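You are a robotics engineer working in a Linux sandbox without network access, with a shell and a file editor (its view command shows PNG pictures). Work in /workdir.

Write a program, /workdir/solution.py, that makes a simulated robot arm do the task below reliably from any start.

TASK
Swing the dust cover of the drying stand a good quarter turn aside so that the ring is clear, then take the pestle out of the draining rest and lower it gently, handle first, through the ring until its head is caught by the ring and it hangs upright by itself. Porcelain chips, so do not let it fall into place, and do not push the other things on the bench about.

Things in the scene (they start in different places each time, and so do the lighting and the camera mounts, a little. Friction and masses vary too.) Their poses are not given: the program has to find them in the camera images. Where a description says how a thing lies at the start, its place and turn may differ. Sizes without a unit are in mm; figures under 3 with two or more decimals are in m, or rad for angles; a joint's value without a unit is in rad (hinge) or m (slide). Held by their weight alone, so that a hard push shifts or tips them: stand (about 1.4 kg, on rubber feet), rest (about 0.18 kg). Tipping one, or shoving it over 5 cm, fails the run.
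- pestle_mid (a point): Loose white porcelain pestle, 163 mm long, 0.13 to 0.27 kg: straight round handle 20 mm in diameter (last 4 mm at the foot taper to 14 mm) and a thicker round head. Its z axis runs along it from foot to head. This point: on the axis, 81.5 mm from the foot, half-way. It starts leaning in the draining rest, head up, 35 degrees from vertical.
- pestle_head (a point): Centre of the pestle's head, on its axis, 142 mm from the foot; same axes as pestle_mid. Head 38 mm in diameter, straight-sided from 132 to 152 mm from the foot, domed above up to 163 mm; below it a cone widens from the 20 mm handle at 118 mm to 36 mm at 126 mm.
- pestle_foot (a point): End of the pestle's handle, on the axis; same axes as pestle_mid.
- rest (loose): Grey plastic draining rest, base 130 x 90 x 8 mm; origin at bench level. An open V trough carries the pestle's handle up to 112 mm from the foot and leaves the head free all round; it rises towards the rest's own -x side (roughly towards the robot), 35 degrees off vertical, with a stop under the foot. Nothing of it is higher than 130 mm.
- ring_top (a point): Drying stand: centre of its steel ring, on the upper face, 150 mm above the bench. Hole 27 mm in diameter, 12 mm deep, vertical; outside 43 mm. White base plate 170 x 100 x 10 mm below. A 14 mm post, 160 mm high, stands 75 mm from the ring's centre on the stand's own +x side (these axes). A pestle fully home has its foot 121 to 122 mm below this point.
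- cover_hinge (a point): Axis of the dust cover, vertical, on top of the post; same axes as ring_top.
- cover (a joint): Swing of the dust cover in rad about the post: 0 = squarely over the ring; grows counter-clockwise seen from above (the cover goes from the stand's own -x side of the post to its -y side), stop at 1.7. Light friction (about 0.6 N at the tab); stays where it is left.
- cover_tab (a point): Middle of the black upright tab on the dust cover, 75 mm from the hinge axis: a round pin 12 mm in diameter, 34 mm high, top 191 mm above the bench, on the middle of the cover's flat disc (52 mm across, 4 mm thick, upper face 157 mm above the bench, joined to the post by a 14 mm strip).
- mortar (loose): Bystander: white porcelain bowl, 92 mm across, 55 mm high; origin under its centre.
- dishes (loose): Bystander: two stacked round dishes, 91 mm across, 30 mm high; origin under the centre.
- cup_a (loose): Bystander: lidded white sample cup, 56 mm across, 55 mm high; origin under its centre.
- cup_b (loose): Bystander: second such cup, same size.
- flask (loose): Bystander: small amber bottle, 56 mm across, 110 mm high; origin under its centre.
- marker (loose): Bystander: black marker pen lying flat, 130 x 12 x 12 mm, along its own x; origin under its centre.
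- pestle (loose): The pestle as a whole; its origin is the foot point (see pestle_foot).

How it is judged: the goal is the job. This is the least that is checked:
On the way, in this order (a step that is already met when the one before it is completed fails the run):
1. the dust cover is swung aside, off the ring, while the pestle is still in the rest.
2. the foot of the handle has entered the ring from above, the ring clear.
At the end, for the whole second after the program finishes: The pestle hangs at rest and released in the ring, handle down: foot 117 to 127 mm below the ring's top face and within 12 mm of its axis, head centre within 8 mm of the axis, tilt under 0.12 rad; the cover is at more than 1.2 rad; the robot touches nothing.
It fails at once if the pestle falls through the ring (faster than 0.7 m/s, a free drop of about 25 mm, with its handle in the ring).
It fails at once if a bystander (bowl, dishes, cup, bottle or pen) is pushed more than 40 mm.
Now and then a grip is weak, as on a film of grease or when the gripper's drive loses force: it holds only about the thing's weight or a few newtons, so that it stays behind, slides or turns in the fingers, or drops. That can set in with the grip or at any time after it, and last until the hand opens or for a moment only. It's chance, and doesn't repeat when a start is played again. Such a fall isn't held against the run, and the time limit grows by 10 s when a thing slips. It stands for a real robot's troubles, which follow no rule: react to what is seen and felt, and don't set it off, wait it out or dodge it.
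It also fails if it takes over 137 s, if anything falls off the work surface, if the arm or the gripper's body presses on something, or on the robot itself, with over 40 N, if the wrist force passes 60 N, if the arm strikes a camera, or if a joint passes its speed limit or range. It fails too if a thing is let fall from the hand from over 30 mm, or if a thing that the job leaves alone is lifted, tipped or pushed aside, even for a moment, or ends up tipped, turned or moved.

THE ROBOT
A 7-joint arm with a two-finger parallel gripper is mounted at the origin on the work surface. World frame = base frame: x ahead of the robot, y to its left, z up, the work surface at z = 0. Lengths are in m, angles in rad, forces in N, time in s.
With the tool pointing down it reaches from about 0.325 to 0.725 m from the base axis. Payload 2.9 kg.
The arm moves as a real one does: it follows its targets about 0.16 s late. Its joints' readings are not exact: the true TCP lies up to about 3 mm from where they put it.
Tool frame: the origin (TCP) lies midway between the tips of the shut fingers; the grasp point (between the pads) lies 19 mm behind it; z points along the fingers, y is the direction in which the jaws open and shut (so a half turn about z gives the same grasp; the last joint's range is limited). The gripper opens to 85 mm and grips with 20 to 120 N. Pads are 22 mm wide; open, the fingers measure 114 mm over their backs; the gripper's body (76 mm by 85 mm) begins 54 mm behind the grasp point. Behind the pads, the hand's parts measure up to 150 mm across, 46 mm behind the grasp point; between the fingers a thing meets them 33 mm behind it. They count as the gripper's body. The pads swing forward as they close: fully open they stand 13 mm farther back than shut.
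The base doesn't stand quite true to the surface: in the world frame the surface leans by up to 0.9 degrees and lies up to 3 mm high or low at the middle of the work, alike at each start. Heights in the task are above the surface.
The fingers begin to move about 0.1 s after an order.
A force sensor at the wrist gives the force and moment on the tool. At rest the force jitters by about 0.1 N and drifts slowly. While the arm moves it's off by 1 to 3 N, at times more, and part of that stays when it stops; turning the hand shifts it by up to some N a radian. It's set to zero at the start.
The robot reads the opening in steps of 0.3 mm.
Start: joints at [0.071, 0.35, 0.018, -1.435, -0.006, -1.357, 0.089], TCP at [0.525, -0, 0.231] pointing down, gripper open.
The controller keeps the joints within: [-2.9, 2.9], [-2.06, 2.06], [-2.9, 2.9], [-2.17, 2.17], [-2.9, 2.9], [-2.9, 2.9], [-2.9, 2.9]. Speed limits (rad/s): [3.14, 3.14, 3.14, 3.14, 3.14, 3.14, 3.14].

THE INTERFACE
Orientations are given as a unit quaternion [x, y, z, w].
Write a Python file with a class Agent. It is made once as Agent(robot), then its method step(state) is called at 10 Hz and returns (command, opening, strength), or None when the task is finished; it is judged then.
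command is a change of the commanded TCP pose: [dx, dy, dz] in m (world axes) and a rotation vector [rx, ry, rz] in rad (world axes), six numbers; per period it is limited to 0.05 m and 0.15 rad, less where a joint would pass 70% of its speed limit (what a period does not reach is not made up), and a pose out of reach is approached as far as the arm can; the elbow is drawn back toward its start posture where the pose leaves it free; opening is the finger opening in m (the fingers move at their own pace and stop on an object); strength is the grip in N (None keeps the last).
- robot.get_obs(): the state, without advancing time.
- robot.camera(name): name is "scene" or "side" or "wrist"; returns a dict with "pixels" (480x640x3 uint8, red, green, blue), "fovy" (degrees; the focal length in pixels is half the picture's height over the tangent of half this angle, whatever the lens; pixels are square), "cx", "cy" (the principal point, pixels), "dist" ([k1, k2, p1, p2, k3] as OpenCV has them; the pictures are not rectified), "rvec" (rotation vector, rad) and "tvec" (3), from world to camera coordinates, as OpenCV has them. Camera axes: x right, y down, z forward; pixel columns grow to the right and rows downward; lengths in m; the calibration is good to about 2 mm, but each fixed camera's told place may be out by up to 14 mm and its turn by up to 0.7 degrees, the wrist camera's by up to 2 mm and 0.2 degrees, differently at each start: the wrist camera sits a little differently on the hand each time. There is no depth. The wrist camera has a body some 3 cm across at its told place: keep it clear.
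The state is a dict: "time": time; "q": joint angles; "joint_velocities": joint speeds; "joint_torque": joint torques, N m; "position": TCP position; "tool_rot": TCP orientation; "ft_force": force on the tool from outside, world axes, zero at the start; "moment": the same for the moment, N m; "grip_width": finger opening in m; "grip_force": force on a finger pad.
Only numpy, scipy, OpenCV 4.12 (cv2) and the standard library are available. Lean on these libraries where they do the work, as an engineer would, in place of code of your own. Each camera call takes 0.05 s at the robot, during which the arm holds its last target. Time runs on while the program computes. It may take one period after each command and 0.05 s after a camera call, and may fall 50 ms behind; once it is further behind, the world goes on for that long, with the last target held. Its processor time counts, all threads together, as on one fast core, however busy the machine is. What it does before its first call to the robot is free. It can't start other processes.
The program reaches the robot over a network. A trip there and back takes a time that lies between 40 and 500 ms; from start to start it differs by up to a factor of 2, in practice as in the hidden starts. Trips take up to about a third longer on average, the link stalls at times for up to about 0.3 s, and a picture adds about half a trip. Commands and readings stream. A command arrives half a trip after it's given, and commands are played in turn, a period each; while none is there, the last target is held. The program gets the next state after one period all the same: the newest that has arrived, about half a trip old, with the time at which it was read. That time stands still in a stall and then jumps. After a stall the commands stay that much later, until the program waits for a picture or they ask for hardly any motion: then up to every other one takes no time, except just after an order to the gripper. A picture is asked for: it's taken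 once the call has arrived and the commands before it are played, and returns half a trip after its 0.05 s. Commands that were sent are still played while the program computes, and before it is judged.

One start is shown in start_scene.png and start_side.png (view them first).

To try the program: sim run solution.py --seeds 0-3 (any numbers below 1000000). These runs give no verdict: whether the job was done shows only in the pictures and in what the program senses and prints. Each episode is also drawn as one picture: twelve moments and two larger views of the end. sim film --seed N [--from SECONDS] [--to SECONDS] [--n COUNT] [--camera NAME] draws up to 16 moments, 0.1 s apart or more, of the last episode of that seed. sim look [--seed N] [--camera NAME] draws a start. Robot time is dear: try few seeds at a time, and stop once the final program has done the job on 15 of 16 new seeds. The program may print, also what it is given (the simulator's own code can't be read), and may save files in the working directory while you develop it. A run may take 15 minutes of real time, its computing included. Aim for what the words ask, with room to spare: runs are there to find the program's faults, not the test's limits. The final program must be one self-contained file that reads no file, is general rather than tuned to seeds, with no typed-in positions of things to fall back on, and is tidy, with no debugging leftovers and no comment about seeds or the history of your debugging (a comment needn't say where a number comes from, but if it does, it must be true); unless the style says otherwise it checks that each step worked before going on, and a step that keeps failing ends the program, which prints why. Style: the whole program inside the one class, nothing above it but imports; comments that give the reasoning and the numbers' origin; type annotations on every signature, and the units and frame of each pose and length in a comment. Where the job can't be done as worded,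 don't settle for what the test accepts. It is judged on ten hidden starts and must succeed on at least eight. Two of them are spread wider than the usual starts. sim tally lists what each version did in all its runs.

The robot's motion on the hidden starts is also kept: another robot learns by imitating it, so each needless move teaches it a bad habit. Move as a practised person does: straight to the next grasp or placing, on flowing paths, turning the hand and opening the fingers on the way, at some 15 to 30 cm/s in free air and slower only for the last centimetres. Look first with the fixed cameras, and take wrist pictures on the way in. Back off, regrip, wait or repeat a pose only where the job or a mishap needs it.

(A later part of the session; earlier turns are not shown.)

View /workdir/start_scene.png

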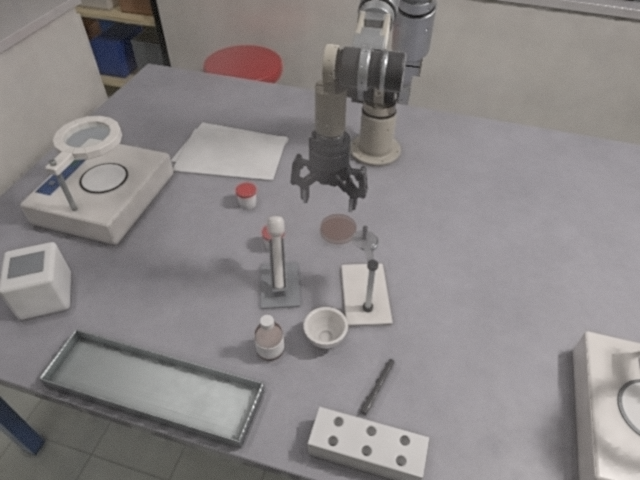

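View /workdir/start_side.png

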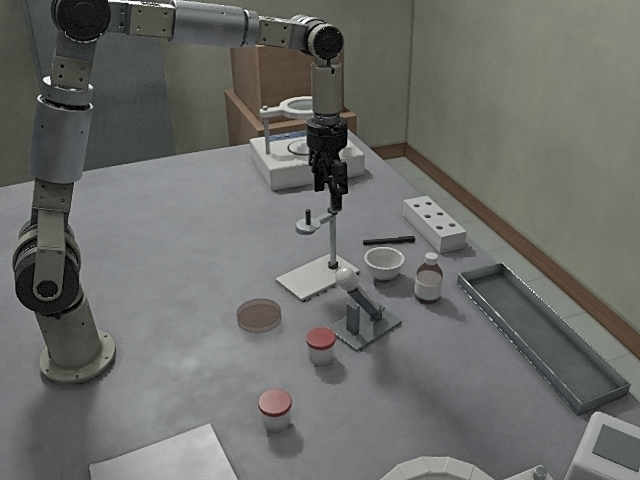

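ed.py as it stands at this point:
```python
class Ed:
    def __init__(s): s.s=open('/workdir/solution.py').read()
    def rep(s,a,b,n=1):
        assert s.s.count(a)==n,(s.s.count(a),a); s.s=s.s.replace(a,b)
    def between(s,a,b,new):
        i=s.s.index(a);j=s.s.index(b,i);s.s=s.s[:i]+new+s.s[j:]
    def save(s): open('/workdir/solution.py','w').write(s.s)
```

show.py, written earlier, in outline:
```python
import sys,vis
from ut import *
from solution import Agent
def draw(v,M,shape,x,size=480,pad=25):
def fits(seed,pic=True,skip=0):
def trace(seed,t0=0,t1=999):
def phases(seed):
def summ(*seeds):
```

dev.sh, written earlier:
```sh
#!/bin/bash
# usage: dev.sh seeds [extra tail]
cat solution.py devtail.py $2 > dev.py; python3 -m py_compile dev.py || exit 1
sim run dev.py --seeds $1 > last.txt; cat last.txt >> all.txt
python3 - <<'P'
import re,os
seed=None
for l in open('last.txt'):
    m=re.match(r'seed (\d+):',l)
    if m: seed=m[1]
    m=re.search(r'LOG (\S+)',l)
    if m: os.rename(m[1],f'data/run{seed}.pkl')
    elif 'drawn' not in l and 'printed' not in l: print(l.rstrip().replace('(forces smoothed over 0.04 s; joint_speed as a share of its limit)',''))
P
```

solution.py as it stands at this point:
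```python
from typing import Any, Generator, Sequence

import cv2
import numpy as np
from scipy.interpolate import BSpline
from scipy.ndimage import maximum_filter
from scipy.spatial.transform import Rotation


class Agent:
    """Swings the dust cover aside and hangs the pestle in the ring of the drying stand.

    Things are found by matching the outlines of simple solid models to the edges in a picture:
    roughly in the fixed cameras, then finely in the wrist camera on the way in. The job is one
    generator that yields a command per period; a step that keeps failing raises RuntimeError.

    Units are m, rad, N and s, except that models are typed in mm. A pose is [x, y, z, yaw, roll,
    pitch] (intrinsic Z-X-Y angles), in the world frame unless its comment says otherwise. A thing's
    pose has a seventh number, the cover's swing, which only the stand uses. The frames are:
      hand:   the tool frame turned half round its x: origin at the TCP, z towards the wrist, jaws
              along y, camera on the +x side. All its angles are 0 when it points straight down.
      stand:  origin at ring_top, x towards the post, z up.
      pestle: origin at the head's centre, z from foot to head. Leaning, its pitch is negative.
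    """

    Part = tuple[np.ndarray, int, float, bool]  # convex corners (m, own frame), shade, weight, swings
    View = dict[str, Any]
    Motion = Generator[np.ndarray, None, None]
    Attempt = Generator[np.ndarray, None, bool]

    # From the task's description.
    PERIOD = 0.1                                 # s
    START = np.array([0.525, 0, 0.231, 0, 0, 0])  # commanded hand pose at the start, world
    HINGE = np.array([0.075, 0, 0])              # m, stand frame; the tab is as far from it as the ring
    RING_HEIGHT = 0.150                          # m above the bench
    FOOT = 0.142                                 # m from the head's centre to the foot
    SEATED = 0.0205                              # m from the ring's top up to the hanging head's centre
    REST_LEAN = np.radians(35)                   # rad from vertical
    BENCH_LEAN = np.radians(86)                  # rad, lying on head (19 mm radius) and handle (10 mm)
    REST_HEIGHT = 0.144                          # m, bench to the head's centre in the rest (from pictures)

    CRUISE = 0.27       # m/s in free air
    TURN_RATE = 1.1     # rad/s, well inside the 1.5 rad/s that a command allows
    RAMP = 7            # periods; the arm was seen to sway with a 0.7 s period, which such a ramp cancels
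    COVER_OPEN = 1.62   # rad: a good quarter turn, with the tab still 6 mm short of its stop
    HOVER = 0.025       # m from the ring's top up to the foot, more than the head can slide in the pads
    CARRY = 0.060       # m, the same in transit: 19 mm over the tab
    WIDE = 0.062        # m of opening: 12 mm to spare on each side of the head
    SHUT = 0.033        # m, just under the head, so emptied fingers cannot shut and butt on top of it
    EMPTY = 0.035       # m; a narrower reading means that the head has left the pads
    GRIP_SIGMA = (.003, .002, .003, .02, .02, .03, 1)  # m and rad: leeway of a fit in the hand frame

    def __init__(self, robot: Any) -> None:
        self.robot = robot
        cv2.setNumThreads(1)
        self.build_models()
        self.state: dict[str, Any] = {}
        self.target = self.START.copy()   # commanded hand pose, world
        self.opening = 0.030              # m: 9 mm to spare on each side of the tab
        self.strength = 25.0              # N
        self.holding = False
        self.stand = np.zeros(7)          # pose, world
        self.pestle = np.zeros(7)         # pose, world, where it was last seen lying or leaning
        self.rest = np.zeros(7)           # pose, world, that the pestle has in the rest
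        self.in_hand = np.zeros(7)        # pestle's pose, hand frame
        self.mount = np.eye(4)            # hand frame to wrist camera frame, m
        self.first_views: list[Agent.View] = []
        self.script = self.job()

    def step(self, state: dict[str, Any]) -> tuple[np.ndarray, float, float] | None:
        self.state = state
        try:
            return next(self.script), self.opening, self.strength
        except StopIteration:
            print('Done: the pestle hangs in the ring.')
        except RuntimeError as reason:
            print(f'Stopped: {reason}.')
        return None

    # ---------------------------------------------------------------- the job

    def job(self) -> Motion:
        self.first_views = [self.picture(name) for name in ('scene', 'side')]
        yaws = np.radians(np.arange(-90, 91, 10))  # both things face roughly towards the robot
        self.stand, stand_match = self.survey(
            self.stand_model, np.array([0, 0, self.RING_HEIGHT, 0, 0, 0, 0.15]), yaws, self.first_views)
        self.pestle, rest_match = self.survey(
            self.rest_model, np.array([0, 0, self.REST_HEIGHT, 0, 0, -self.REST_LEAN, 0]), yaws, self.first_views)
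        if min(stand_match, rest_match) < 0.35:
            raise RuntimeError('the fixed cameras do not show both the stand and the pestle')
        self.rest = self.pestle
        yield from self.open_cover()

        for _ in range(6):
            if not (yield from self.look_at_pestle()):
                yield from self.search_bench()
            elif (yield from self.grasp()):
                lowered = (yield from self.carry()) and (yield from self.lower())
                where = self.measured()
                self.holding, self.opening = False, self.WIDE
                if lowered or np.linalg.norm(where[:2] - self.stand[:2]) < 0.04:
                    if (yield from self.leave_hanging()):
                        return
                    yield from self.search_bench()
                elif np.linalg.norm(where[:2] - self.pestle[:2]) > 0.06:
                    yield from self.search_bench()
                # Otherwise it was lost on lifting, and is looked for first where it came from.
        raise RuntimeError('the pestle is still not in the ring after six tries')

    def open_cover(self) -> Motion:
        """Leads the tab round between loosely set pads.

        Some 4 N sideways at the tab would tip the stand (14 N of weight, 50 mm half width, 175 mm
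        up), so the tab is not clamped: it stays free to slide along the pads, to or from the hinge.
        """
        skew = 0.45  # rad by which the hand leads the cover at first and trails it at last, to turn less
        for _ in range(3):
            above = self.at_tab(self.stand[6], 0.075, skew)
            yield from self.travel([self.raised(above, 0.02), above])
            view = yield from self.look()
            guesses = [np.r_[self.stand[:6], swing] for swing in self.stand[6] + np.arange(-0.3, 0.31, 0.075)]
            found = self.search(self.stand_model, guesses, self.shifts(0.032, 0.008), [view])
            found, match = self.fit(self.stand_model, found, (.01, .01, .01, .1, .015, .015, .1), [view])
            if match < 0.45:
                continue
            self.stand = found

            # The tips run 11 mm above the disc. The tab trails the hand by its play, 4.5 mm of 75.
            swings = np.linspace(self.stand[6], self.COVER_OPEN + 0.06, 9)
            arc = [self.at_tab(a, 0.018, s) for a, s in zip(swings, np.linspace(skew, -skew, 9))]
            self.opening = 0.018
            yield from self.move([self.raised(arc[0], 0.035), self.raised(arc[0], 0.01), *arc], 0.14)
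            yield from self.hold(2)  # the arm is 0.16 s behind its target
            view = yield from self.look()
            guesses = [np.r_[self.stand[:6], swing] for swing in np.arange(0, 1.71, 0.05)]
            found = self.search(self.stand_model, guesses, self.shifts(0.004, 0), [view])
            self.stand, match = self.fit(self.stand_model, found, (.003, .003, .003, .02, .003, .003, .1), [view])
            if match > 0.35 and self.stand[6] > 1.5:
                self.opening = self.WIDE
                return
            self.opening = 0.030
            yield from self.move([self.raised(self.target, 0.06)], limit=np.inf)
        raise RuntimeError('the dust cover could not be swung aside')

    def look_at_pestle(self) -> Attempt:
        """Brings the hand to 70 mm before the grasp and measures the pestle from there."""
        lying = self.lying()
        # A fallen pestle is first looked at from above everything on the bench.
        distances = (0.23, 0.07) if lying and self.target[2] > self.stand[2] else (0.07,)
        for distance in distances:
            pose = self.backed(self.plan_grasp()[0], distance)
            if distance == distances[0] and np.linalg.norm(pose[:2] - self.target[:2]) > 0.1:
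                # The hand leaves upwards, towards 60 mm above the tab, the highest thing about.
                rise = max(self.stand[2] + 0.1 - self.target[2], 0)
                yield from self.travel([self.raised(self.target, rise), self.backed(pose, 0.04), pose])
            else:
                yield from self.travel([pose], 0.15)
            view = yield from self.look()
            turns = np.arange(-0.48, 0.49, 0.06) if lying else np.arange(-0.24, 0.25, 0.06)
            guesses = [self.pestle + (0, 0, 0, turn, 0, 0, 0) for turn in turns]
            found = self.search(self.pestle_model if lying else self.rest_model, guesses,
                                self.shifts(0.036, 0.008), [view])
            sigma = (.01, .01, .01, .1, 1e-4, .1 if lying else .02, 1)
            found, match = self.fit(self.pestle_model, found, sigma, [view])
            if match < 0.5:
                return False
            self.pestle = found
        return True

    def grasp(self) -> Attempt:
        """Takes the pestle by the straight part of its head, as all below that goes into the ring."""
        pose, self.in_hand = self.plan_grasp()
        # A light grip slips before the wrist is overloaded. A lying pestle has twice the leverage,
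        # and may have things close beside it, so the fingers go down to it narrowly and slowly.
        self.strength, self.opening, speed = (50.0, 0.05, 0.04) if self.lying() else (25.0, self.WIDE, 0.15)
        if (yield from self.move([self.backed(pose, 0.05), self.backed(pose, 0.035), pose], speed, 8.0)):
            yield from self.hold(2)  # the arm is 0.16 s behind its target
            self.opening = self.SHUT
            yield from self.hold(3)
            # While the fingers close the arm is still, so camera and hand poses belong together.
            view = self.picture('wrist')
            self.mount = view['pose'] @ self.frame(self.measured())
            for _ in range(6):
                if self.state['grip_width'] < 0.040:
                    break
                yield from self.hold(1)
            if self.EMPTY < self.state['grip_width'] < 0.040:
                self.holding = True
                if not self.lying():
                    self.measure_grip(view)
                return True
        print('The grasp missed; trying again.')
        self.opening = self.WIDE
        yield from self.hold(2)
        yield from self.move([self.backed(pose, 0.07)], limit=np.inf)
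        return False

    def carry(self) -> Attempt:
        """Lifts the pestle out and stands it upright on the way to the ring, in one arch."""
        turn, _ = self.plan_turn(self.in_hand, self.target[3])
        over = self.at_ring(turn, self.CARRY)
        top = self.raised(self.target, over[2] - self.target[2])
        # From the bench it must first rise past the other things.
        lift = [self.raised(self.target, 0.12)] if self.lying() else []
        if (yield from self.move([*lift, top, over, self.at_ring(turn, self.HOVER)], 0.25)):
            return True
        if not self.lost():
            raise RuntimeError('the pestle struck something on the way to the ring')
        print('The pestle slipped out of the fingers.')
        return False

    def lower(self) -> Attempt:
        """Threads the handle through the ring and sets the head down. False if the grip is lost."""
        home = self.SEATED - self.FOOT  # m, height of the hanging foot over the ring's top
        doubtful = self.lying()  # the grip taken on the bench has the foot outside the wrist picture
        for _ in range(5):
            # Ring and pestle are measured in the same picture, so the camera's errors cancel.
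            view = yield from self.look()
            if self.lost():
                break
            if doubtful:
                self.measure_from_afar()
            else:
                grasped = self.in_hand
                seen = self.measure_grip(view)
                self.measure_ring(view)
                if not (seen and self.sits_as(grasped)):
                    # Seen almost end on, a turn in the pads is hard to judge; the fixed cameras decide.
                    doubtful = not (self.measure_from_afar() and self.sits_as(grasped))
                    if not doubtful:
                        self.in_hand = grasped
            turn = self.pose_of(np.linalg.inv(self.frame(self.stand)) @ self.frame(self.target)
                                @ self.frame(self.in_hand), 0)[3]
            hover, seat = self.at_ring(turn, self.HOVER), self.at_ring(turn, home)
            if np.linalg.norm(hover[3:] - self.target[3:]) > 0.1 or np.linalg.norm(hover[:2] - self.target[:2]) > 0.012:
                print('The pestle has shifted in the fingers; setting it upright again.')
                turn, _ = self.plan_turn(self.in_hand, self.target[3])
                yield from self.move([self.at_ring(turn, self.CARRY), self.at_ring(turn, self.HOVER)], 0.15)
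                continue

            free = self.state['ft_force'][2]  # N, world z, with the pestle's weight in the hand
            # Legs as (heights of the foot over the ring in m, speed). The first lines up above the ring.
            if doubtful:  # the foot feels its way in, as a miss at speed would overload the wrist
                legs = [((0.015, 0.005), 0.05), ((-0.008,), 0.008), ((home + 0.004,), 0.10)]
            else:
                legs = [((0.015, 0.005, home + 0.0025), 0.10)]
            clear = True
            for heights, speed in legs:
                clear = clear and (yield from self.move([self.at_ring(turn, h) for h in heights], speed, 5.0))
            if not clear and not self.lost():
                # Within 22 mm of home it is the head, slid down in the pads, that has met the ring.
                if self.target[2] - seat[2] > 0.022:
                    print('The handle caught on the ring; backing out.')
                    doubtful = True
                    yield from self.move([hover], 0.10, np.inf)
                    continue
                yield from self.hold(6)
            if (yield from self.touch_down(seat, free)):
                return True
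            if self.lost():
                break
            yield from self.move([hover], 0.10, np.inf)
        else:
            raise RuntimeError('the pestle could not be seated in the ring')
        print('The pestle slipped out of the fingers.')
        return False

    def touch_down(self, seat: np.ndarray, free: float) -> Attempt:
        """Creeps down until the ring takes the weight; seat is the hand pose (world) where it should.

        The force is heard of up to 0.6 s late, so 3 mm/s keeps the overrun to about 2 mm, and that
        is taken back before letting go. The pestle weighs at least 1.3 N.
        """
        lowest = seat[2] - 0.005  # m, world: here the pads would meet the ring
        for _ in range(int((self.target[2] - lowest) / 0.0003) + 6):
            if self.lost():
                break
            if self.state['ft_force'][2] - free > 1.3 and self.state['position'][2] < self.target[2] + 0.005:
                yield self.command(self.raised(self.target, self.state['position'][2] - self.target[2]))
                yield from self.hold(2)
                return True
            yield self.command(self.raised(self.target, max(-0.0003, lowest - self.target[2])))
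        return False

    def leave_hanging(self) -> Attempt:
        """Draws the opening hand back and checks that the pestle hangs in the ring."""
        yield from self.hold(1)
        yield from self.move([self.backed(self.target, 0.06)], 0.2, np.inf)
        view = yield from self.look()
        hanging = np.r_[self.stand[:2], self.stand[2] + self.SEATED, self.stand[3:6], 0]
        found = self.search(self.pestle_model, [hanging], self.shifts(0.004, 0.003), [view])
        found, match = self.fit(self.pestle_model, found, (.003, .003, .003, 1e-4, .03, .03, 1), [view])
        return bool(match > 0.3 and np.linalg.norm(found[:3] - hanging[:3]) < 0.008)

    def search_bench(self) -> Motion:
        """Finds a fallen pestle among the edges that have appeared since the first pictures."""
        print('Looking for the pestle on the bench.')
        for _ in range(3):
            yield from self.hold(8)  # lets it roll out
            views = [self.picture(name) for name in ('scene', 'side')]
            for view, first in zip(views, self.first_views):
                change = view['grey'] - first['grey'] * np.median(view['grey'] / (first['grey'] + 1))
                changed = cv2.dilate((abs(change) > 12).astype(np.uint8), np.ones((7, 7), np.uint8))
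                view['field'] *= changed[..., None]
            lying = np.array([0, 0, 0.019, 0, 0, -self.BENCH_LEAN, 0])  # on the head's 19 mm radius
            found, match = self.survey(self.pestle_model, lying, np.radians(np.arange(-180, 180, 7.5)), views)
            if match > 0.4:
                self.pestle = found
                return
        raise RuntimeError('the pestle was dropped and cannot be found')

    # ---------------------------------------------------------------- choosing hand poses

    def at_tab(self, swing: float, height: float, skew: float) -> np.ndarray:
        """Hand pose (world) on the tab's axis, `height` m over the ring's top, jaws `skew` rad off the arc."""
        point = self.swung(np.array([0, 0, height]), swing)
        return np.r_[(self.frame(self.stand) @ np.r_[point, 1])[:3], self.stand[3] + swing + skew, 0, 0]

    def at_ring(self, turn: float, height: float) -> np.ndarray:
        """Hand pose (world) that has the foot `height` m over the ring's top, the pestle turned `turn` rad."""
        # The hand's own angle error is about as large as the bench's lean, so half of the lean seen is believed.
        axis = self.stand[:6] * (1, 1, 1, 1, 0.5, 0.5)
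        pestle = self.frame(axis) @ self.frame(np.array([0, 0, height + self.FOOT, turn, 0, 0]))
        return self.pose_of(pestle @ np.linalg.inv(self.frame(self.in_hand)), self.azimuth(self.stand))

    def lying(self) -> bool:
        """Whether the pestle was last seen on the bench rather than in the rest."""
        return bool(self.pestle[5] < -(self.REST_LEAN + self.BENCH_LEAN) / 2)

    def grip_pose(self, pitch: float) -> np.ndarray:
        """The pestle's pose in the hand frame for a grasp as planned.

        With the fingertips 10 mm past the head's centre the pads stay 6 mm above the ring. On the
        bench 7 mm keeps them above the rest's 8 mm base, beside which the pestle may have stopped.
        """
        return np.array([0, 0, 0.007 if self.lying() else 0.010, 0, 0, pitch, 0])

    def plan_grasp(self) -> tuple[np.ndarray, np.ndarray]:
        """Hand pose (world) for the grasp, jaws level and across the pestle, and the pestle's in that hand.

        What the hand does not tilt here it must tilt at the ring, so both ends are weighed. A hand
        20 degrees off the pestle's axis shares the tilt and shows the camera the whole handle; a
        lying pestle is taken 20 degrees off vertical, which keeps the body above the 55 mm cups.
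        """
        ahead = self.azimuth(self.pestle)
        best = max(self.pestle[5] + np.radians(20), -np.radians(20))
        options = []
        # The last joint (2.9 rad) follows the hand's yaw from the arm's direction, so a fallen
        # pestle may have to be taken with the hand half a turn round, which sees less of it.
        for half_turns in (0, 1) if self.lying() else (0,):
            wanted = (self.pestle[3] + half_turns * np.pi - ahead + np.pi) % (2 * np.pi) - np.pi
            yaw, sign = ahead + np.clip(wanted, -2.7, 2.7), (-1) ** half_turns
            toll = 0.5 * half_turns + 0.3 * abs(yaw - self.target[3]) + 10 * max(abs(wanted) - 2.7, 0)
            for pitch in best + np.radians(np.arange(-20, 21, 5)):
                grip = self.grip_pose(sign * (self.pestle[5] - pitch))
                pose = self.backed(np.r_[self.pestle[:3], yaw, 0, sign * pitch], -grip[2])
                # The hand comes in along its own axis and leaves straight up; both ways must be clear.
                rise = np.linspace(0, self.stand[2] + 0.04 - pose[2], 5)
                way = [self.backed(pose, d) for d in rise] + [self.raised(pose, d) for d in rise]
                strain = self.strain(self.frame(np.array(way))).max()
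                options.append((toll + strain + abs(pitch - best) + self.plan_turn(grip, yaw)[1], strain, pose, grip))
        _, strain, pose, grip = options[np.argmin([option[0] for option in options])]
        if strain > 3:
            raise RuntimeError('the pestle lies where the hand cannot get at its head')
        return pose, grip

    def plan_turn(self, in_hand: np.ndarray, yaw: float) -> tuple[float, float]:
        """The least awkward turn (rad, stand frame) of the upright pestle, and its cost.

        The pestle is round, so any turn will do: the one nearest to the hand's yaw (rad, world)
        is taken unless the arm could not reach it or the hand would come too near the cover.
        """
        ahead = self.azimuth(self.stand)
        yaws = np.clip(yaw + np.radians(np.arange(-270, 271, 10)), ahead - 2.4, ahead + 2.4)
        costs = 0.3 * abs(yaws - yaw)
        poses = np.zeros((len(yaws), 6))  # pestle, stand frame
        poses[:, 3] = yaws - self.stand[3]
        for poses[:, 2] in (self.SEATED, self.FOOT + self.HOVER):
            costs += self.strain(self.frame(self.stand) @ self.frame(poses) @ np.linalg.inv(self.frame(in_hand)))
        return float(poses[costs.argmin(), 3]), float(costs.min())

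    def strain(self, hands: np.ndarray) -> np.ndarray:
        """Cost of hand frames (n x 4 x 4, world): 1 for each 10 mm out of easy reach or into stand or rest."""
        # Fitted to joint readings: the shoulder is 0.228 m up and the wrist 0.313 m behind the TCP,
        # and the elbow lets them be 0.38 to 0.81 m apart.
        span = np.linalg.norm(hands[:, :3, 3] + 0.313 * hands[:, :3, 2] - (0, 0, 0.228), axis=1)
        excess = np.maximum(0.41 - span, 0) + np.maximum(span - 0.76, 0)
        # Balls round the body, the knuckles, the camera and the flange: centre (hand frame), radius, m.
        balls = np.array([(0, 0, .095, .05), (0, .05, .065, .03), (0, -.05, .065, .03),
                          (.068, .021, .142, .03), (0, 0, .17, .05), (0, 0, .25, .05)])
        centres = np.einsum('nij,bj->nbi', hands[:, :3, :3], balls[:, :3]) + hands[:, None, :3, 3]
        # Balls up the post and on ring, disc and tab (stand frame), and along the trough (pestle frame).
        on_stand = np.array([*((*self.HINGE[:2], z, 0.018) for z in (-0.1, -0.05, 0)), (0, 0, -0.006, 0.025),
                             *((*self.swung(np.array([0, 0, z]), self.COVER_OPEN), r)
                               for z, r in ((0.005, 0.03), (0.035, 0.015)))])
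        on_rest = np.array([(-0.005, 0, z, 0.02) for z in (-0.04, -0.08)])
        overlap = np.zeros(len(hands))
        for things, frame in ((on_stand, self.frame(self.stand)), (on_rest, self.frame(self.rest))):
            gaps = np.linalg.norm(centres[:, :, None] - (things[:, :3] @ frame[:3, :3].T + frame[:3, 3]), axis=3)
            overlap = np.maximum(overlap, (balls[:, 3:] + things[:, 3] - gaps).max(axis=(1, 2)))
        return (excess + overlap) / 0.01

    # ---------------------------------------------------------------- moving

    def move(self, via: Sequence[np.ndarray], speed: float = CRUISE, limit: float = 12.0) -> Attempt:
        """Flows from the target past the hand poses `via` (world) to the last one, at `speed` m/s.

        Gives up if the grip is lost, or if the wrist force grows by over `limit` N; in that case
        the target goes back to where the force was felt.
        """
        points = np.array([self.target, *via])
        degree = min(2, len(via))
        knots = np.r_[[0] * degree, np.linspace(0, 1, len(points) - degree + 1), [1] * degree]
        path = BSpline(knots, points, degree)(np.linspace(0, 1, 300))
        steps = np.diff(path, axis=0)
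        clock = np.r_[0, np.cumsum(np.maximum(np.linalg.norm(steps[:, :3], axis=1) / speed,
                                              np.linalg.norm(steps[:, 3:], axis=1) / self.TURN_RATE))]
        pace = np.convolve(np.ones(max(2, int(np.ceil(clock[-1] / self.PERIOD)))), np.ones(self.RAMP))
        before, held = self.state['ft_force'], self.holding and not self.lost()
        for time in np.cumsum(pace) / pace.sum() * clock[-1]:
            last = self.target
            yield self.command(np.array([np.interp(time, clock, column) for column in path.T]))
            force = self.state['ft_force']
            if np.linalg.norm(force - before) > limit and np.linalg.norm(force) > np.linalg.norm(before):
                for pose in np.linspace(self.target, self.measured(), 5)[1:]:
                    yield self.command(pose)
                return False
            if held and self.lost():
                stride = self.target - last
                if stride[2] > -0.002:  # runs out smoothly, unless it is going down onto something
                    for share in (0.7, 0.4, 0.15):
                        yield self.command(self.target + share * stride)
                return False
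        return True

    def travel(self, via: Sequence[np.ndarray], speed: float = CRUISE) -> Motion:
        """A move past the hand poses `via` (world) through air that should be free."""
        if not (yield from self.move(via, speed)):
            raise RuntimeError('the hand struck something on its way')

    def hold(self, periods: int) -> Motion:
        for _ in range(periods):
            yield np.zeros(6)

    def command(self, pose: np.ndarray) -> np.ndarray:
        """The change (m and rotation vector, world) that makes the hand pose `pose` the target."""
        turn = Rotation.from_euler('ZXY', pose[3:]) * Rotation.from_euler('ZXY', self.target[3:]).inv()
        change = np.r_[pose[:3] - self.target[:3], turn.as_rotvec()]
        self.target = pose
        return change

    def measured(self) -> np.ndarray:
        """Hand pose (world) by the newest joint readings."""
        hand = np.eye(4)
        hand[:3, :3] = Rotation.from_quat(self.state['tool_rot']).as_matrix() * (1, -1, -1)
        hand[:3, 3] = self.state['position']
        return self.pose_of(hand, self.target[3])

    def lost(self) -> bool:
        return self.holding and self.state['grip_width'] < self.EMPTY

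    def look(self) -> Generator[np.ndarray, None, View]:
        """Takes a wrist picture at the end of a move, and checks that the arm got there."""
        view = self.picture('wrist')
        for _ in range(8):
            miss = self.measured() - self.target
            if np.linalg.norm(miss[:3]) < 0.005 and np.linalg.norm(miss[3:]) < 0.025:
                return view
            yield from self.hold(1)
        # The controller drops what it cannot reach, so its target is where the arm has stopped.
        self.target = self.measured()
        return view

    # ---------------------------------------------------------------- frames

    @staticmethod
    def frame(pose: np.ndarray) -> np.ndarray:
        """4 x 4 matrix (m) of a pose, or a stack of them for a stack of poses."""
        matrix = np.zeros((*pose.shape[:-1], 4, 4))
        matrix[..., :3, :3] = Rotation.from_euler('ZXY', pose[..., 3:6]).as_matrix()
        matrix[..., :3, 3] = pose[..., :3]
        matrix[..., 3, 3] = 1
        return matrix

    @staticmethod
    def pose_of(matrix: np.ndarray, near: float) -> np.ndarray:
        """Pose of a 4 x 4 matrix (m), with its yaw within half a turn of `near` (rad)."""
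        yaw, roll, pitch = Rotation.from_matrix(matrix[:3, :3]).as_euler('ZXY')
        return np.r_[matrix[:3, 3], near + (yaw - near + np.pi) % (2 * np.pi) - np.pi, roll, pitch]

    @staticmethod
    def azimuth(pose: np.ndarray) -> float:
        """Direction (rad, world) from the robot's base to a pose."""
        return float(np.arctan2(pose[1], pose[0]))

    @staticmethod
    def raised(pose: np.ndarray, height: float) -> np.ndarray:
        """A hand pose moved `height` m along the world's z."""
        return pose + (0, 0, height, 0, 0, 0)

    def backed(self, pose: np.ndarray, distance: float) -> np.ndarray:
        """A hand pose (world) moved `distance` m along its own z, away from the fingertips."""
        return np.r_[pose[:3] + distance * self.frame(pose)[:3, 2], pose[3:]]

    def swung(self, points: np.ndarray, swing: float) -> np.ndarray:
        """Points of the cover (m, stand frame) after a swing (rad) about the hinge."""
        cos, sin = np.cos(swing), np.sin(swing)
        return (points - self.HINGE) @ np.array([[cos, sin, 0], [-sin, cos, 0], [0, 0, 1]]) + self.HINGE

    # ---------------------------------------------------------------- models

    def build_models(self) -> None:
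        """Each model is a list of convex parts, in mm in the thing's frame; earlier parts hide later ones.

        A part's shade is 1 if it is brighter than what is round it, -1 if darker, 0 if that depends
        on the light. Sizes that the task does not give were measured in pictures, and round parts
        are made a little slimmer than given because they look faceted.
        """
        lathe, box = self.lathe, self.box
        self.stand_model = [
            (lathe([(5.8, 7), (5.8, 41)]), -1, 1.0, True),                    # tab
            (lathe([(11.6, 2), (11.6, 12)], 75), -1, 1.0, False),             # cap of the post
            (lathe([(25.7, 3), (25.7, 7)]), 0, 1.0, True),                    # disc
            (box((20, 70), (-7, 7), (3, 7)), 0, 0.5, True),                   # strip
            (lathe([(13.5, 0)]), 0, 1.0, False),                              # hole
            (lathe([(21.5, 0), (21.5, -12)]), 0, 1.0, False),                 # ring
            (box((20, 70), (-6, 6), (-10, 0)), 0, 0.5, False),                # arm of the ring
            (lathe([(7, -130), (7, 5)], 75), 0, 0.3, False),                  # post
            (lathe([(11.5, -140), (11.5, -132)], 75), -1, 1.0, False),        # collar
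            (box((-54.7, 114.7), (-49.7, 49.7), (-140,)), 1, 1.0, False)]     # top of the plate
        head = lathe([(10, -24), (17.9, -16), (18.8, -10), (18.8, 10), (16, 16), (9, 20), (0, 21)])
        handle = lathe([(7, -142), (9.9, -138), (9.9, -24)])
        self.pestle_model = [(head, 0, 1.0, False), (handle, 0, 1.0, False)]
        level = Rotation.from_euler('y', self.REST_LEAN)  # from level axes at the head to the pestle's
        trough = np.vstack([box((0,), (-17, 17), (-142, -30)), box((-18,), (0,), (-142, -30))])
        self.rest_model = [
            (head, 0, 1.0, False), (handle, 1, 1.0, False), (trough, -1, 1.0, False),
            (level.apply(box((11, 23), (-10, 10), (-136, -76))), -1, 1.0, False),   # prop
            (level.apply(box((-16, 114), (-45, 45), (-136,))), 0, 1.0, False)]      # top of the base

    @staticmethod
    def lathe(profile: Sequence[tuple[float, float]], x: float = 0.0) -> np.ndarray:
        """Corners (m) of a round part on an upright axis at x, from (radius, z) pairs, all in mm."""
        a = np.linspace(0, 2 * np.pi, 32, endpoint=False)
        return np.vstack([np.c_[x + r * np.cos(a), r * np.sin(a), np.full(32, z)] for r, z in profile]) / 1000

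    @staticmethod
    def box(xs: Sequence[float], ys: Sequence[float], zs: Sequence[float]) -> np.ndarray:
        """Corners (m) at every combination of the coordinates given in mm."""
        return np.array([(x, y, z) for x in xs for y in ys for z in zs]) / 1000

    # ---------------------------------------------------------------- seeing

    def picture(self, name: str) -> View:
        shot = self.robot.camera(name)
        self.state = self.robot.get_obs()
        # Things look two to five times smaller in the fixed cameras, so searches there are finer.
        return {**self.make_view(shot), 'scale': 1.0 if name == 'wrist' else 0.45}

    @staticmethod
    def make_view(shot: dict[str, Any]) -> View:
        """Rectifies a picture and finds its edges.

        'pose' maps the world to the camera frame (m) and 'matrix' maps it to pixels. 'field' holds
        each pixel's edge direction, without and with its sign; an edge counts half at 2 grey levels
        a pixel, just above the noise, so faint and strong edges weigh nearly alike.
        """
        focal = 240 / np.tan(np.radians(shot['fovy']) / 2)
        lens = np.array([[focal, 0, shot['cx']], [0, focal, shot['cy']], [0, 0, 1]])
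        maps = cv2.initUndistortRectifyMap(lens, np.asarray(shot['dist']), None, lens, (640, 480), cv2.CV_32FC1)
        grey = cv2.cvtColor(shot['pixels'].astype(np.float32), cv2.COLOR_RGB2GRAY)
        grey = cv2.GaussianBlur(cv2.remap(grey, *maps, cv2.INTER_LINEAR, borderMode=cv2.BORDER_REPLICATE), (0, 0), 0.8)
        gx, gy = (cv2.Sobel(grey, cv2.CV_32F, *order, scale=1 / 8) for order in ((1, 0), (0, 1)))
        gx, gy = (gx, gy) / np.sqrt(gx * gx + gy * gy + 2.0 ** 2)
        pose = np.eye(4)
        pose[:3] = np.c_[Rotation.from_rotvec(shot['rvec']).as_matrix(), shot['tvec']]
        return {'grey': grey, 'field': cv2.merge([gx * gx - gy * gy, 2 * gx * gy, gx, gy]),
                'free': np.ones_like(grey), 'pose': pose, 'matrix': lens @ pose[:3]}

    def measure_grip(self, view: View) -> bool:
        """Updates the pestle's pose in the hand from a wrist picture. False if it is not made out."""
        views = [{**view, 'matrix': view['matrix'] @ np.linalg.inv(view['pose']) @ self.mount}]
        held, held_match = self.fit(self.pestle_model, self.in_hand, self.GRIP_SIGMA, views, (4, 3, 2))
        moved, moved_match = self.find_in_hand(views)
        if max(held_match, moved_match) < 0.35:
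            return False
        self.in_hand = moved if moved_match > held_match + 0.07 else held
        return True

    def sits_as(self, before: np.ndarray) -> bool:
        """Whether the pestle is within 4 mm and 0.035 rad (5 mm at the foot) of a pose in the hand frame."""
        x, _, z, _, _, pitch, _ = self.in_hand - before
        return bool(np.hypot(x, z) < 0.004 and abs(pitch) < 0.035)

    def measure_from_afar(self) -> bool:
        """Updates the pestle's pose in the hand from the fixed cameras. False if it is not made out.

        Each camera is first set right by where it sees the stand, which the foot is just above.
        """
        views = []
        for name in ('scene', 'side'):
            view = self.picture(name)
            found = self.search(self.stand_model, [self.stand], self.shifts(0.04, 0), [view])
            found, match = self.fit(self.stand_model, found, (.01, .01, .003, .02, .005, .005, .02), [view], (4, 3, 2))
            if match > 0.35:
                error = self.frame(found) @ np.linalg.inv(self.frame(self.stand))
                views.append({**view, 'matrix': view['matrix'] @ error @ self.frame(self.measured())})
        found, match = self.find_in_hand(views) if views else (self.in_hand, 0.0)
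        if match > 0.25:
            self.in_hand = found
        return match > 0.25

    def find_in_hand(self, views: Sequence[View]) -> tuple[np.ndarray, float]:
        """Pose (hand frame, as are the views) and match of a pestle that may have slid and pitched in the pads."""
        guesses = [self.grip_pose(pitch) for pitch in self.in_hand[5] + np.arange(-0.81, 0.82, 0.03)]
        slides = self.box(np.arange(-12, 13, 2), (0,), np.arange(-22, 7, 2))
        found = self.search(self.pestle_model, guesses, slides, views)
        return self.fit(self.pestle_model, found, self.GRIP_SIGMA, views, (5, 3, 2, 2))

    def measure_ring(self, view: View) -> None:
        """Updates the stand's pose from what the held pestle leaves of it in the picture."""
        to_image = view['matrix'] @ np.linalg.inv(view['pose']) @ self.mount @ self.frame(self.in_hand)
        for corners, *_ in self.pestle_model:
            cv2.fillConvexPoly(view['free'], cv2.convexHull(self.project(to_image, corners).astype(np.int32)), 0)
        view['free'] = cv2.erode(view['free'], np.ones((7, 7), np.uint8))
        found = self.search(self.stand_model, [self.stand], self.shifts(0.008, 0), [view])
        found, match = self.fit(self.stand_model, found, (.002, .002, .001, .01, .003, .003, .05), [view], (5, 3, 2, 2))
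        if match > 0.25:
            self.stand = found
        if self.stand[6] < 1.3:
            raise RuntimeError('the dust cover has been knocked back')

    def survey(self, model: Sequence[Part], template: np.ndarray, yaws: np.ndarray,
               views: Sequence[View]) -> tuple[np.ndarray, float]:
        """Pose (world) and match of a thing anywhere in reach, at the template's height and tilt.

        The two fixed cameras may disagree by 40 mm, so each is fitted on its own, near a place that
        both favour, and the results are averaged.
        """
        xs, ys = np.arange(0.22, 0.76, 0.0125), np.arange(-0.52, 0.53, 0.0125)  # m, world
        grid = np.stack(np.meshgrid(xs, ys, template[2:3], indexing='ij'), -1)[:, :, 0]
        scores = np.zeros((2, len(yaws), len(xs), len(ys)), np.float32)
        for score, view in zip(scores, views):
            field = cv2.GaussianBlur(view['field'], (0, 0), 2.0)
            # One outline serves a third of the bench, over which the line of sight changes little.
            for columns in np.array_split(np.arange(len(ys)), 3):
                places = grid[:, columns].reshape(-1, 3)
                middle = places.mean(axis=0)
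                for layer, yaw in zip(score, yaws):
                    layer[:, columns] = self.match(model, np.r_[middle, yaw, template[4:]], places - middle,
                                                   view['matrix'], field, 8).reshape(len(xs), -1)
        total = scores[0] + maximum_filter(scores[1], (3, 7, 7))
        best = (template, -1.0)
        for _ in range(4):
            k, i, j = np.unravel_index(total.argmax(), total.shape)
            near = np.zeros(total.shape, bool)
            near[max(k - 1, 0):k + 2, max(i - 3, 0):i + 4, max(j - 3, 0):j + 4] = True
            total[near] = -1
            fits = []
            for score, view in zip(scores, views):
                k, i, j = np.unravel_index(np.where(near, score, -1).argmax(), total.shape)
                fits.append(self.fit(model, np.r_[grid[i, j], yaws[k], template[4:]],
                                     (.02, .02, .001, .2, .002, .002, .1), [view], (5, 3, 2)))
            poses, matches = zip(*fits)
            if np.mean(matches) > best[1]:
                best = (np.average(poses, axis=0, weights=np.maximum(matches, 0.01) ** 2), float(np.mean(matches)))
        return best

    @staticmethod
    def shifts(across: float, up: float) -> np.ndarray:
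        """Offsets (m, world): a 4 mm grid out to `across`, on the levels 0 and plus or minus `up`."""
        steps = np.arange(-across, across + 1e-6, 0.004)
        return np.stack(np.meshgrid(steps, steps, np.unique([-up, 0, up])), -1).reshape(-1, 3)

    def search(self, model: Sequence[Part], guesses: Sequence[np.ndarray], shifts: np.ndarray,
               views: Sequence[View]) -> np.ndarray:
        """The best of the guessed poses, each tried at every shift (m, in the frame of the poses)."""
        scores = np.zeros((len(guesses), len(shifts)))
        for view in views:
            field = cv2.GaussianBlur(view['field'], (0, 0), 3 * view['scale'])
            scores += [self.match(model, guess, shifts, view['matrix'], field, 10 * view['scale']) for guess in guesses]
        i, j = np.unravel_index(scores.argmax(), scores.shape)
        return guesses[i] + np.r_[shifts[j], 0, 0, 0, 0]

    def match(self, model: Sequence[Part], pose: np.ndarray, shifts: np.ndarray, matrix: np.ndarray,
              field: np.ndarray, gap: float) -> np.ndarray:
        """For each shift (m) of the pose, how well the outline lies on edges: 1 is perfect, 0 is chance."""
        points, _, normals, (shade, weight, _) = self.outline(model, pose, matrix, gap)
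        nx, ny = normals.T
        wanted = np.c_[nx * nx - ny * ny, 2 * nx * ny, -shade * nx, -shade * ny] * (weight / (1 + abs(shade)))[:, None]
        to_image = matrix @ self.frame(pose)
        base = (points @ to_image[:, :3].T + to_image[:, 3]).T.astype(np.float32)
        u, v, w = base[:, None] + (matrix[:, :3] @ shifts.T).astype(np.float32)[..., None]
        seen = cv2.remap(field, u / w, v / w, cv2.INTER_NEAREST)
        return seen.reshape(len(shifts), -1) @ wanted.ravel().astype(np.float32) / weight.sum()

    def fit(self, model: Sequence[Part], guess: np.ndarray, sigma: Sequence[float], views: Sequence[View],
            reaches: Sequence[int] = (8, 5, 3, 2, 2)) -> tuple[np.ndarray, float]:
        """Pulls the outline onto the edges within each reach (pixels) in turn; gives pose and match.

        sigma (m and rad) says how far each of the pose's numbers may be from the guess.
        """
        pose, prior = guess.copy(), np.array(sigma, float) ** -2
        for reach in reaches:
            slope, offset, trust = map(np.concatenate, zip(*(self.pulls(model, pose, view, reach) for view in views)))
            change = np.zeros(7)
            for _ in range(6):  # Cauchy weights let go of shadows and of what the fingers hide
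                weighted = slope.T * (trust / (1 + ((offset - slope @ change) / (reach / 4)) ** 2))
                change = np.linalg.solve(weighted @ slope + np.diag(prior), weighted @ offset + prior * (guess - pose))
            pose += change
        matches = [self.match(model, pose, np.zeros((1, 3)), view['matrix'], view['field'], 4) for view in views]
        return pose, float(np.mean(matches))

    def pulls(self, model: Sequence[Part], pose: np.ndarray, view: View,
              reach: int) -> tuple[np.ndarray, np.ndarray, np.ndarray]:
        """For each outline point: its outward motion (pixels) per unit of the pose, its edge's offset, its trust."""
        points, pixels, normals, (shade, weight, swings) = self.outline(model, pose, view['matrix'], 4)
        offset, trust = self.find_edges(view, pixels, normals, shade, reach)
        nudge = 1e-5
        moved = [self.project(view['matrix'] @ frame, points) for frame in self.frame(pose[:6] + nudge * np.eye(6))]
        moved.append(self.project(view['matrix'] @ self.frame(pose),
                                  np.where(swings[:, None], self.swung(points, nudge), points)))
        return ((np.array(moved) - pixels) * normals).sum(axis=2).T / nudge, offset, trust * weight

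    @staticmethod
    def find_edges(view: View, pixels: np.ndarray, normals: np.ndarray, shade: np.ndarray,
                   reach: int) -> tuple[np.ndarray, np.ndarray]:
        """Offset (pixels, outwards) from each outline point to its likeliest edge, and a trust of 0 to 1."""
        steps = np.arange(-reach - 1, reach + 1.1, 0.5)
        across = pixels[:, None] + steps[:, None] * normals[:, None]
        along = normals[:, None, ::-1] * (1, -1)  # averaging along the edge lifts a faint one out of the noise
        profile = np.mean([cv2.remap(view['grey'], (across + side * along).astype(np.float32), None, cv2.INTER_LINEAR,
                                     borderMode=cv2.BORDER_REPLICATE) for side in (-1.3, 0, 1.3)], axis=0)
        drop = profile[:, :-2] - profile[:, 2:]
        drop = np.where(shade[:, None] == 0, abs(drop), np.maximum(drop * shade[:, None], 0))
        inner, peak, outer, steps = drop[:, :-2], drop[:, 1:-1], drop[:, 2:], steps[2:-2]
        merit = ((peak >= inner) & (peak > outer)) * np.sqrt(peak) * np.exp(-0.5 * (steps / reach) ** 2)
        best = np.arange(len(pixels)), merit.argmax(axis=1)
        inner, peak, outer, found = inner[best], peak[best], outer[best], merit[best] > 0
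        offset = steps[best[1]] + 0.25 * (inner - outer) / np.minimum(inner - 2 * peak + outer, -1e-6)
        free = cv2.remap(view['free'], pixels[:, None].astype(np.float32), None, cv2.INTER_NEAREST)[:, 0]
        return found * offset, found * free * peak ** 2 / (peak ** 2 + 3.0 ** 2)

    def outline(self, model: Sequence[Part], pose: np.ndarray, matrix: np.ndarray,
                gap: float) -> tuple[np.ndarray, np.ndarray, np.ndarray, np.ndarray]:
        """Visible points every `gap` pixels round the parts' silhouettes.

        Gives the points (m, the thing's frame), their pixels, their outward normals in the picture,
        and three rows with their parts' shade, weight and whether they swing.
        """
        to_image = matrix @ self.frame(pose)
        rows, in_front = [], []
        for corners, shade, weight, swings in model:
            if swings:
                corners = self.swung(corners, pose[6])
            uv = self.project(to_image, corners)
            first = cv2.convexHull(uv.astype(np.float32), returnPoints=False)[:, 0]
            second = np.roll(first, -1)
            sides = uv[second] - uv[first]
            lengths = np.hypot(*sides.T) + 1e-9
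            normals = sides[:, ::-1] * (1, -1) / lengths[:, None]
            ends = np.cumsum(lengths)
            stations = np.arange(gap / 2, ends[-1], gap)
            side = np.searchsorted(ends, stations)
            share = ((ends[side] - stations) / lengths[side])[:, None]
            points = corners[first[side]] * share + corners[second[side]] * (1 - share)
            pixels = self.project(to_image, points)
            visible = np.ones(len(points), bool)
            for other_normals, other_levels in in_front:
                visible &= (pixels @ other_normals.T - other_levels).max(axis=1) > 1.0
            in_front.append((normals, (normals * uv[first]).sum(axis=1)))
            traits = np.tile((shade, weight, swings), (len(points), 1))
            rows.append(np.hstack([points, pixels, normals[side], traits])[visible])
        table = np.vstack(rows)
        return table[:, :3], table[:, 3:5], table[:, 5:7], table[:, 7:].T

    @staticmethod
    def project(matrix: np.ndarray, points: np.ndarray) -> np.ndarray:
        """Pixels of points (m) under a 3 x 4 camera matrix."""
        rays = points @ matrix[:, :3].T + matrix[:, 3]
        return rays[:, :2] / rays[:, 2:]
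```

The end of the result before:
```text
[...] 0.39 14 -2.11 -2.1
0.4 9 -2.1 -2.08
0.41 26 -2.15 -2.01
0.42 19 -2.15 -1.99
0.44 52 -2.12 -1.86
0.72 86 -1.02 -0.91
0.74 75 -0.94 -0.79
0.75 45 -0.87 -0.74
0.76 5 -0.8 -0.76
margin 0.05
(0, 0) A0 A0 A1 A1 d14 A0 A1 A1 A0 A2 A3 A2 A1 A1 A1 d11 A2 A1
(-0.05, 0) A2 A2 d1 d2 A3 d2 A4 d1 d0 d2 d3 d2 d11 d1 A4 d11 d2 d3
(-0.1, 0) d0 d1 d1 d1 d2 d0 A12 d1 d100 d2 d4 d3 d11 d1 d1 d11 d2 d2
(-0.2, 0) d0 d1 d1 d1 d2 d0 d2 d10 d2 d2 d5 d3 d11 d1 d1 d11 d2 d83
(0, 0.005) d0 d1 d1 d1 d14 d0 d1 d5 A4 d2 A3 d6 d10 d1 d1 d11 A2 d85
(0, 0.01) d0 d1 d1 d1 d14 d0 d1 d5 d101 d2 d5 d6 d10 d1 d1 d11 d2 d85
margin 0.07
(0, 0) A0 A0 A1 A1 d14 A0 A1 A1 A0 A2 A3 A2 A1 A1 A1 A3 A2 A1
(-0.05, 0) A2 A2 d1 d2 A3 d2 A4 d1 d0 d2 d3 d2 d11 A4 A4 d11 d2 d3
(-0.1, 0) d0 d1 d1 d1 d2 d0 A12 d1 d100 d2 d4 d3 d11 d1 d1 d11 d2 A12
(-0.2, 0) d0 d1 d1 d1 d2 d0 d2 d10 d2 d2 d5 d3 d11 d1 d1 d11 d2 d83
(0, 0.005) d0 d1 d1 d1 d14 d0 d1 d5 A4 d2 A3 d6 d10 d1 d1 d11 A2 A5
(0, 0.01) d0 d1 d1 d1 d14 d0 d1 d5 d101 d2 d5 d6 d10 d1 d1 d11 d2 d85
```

```bash
cd /workdir; python3 - <<'E'
from ed import Ed
e=Ed()
e.rep("held_match + 0.07","held_match + 0.05")
e.rep("""                if not (seen and self.sits_as(grasped)):
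                    # Seen almost end on, a turn in the pads is hard to judge; the fixed cameras decide.
                    doubtful = not (self.measure_from_afar() and self.sits_as(grasped))
                    if not doubtful:
                        self.in_hand = grasped
""","""                # From the wrist a turn in the pads is hard to judge, so the fixed cameras settle a doubt.
                if seen and self.sits_as(grasped):
                    self.in_hand = (self.in_hand + grasped) / 2
                elif self.measure_from_afar() and self.sits_as(grasped):
                    self.in_hand = grasped
                else:
                    doubtful = True
""")
e.rep("""            # While the fingers close the arm is still, so camera and hand poses belong together.
            view = self.picture('wrist')
            self.mount = view['pose'] @ self.frame(self.measured())
""","""            view = self.picture('wrist')  # taken as the fingers close, so it adds no stop
""")
e.rep("""                self.holding = True
""","""                self.holding = True
                self.mount = view['pose'] @ self.frame(self.measured())  # the arm has stood still meanwhile
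""")
e.rep("self.stand[6] + np.arange(-0.3, 0.31, 0.075)","self.stand[6] + np.arange(-0.3, 0.61, 0.075)")
e.rep("np.arange(-20, 21, 5)","np.arange(-20, 31, 5)")
e.rep("        if strain > 3:","        if self.lying() and strain > 3:")
e.rep("1 for each 10 mm out of easy reach or into stand or rest.","1 per 20 mm out of easy reach, or 8 mm into stand or rest.")
e.rep("""        # and the elbow lets them be 0.38 to 0.81 m apart.""","""        # and the elbow lets them be about 0.40 to 0.81 m apart.""")
e.rep("np.maximum(0.41 - span, 0) + np.maximum(span - 0.76, 0)","np.maximum(0.44 - span, 0) + np.maximum(span - 0.77, 0)")
e.rep("return (excess + overlap) / 0.01","return excess / 0.02 + overlap / 0.008")
e.save()
E
cat > t7.py <<'E'
from show import *
import time
rng=np.random.default_rng(0);rows=[];t=time.process_time()
def span(p): F=A.frame(p);return np.linalg.norm(F[:3,3]+.313*F[:3,2]-[0,0,.228])
for i in range(300):
    s=rng.choice([-1,1])
    A.stand=np.array([rng.uniform(.35,.6),s*rng.uniform(.1,.38),.15,rng.uniform(-.9,.9),0,0,1.6])
    A.pestle=A.rest=np.array([rng.uniform(.37,.6),-s*rng.uniform(.08,.4),.144,rng.uniform(-1.1,1.1),0,-.611,0])
    A.target=A.at_tab(1.68,.018,-.45)
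    p,g=A.plan_grasp();A.in_hand=g;turn,c=A.plan_turn(g,p[3]);h=A.at_ring(turn,.025)
    rows.append((np.hypot(*A.pestle[:2]),np.hypot(*A.stand[:2]),span(p),span(h),span(A.at_ring(turn,.05)),span(A.raised(A.target,.06)),g[5],abs(h[3]-p[3]),abs(h[3]-A.azimuth(h)),c))
r=np.array(rows);print((time.process_time()-t)/300)
print('r_pes r_stand span_grasp span_hover span_carry span_tab grip_pitch turn yawrel cost');print(np.percentile(r,[0,5,50,95,100],axis=0))
E
OPENBLAS_NUM_THREADS=1 python3 t7.py
cat > injE.py <<'E'

_Dev=Agent
class Agent(_Dev):
    # the pestle sits otherwise than believed, as after a turn and slide in the pads
    def plan_grasp(s):
        p,g=super().plan_grasp()
        if s.holding or s.lying(): return p,g
        q=p.copy();q[5]=-0.61-0.05;q[:3]=s.pestle[:3];q=s.backed(q,-0.002)
        return q,s.grip_pose(0.05)
    def carry(s):
        s.in_hand=s.grip_pose(-0.35)
        return (yield from super().carry())
E
./dev.sh 2-3 injE.py; for s in 2 3; do python3 show.py phases $s; python3 show.py fits $s 0 5; done; ./dev.sh 10-15 injB.py
```

```text
0.009820879386666665
r_pes r_stand span_grasp span_hover span_carry span_tab grip_pitch turn yawrel cost
[[ 0.3904  0.3677  0.4385  0.5583  0.5753  0.4702 -0.6109  0.      0.0011  0.    ]
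 [ 0.4234  0.4038  0.4455  0.6112  0.6268  0.5485 -0.4407  0.      0.0478  0.    ]
 [ 0.5606  0.5297  0.5461  0.719   0.7323  0.6786 -0.3491  0.      0.6964  0.    ]
 [ 0.6548  0.6555  0.6425  0.7684  0.7809  0.8021 -0.1745  0.8814  1.63    0.2644]
 [ 0.7092  0.6848  0.7063  0.7711  0.7839  0.8464  0.      1.7453  1.8388  0.5236]]
seed 2: ran (28.99 s, 0.6 s of it while the program computed)
  peaks : {'wrist_N': 3.19, 'joint_speed': 0.66}
    The pestle has shifted in the fingers; setting it upright again.
    Done: the pestle hangs in the ring.
seed 3: ran (28.76 s, 0.64 s of it while the program computed)
  peaks : {'wrist_N': 5.91, 'joint_speed': 0.3}
    The pestle has shifted in the fingers; setting it upright again.
    Done: the pestle hangs in the ring.
2 run
open_cover/travel/move 0.0(20,2N) open_cover/move 3.0(19,2N) open_cover/hold 5.3(2,1N) look_at_pestle/travel/move 5.5(35,2N) grasp/move 9.6(11,1N) grasp/hold 11.1(5,1N) carry/carry/move 11.6(35,4N) lower/move 15.5(61,4N) lower/touch_down 24.3(15,3N) lower/touch_down/hold 25.8(2,2N) leave_hanging/hold 26.0(1,1N) leave_hanging/move 26.1(10,2N)  27.1(1,0N)  
 q [-0.79 -0.13 -0.22 -2.13 -1.02 -1.98 -1.52] [ 0.66  0.67  0.63 -0.84  0.17 -0.74  1.95]
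 12.0 measure_grip    0.38 [-1.3 -0.5  8.8] [-0.    -0.001  0.019  0.   ] d [-1.3 -0.5 -1.2]
 12.0 find_in_hand    0.71 [-1.7 -0.  -9.5] [ 0.001 -0.013  0.045  0.   ] d [ 0.3 -0.   0.5]
 16.0 measure_grip    0.16 [-0.7 -0.3  9. ] [ 0.001  0.001 -0.362  0.   ] d [-0.7 -0.3 -1. ]
 16.0 find_in_hand    0.70 [ 2.3  0.1 -1.1] [-0.001 -0.006  0.03   0.   ] d [0.3 0.1 0.9]
 16.0 measure_ring    0.54 [ 406.2 -355.7  140.7] [-0.379  0.015  0.001  1.634] d [-0.9  1.   0. ]
 16.4 measure_from_afar 0.81 [ 410.3 -336.7  140.6] [-0.371  0.015  0.002  1.63 ] d [ 0.1 -1.  -0.1]
 16.8 measure_from_afar 0.87 [ 418.4 -343.4  140.1] [-0.37   0.013 -0.002  1.632] d [ 0.2  0.3 -0.7]
 16.8 find_in_hand    0.50 [ 4.3 -0.   3.5] [-0.001 -0.008  0.048  0.   ] d [-1.7 -0.  -2.5]
 16.8 find_in_hand    0.50 [ 4.3 -0.   3.5] [-0.001 -0.008  0.048  0.   ] d [-1.7 -0.  -2.5]
 18.9 measure_from_afar 0.80 [ 410.4 -336.5  140.7] [-0.37   0.015  0.002  1.632] d [ 0.2 -0.8  0. ]
 19.2 measure_from_afar 0.85 [ 418.5 -343.2  139.8] [-0.369  0.013 -0.002  1.631] d [ 0.3  0.5 -0.9]
 19.2 find_in_hand    0.51 [ 1.5 -1.1 -0.2] [ 0.    -0.012  0.058  0.   ] d [ 3.5 -1.1 -2.2]
 19.2 find_in_hand    0.51 [ 1.5 -1.1 -0.2] [ 0.    -0.012  0.058  0.   ] d [ 3.5 -1.1 -2.2]
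 27.6 leave_hanging   0.73 [ 406.7 -356.2  163.4] [-0.379  0.02   0.039  0.   ] d [ 0.5 -0.5  2.2]
open_cover/travel/move 0.0(14,3N) open_cover/move 2.6(19,3N) open_cover/hold 5.0(2,2N) look_at_pestle/travel/move 5.2(28,2N) grasp/move 8.6(11,1N) grasp/hold 10.3(5,1N) carry/carry/move 10.8(34,6N) lower/move 14.7(59,3N) lower/touch_down 23.9(17,3N) lower/touch_down/hold 25.6(2,2N) leave_hanging/hold 25.8(1,5N) leave_hanging/move 25.9(9,6N)  26.8(1,1N)  
 q [-0.8   0.13 -0.17 -1.72 -0.13 -2.05 -1.29] [ 0.42  0.69  0.37 -0.74  0.77 -0.65  0.57]
 11.3 measure_grip    0.46 [-0.5 -0.2  7.2] [0.001 0.008 0.041 0.   ] d [-0.5 -0.2 -2.8]
 11.3 find_in_hand    0.68 [-2.6 -0.3 -2.7] [0.001 0.004 0.04  0.   ] d [ 1.4 -0.3  3.3]
 15.3 measure_grip    0.22 [-0.4  0.1  9.1] [-0.    -0.002 -0.358  0.   ] d [-0.4  0.1 -0.9]
 15.3 find_in_hand    0.56 [-10.4  -0.5 -11.4] [-0.005  0.011  0.395  0.   ] d [-0.4 -0.5 -1.4]
 15.3 measure_ring    0.52 [532.2 210.7 147.6] [ 0.063  0.019 -0.     1.633] d [-0.6  0.  -1.3]
 15.8 measure_from_afar 0.77 [536.6 207.9 147.5] [ 0.071  0.015 -0.002  1.622] d [ 0.4  1.2 -0.1]
 16.3 measure_from_afar 0.80 [534.4 196.8 146.2] [ 0.062  0.014 -0.002  1.621] d [ 2.1  2.1 -1.5]
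 16.3 find_in_hand    0.47 [0.5 1.1 9.7] [-0.     0.011  0.006  0.   ] d [ 0.5  1.1 -0.3]
 16.3 find_in_hand    0.47 [0.5 1.1 9.7] [-0.     0.011  0.006  0.   ] d [ 0.5  1.1 -0.3]
 18.4 measure_from_afar 0.74 [536.6 207.9 147.3] [ 0.072  0.014 -0.002  1.623] d [ 0.3  1.2 -0.3]
 18.9 measure_from_afar 0.79 [534.4 196.9 146.1] [ 0.062  0.014 -0.002  1.621] d [ 2.1  2.2 -1.5]
 18.9 find_in_hand    0.58 [-1.3  0.9  1.1] [ 0.   -0.    0.03  0.  ] d [-1.3  0.9 -0.9]
 18.9 find_in_hand    0.58 [-1.3  0.9  1.1] [ 0.   -0.    0.03  0.  ] d [-1.3  0.9 -0.9]
 27.3 leave_hanging   0.57 [532.5 210.  165.2] [ 0.063 -0.004  0.05   0.   ] d [ 0.3 -0.7  0.1]
seed 10: ran (38.15 s, 0.88 s of it while the program computed)
  peaks : {'wrist_N': 7.64, 'joint_speed': 0.39}
    The pestle slipped out of the fingers.
    Looking for the pestle on the bench.
    Done: the pestle hangs in the ring.
seed 11: ran (39.63 s, 0.82 s of it while the program computed)
  peaks : {'wrist_N': 6.49, 'joint_speed': 0.48}
    The pestle slipped out of the fingers.
    Looking for the pestle on the bench.
    Done: the pestle hangs in the ring.
seed 12: ran (42.37 s, 0.81 s of it while the program computed)
  peaks : {'wrist_N': 9.2, 'joint_speed': 0.58}
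    The pestle slipped out of the fingers.
    Looking for the pestle on the bench.
    Done: the pestle hangs in the ring.
seed 13: ran (41.33 s, 1.01 s of it while the program computed)
  peaks : {'wrist_N': 7.42, 'joint_speed': 0.38}
    The pestle slipped out of the fingers.
    Looking for the pestle on the bench.
    The pestle has shifted in the fingers; setting it upright again.
    The pestle has shifted in the fingers; setting it upright again.
    Done: the pestle hangs in the ring.
seed 14: ran (37.98 s, 0.62 s of it while the program computed)
  peaks : {'wrist_N': 6.16, 'joint_speed': 0.7}
    The pestle slipped out of the fingers.
    Looking for the pestle on the bench.
    Done: the pestle hangs in the ring.
seed 15: ran (37.47 s, 0.64 s of it while the program computed)
  peaks : {'wrist_N': 6.57, 'joint_speed': 0.53}
    The pestle slipped out of the fingers.
    Looking for the pestle on the bench.
    Done: the pestle hangs in the ring.
6 run
```

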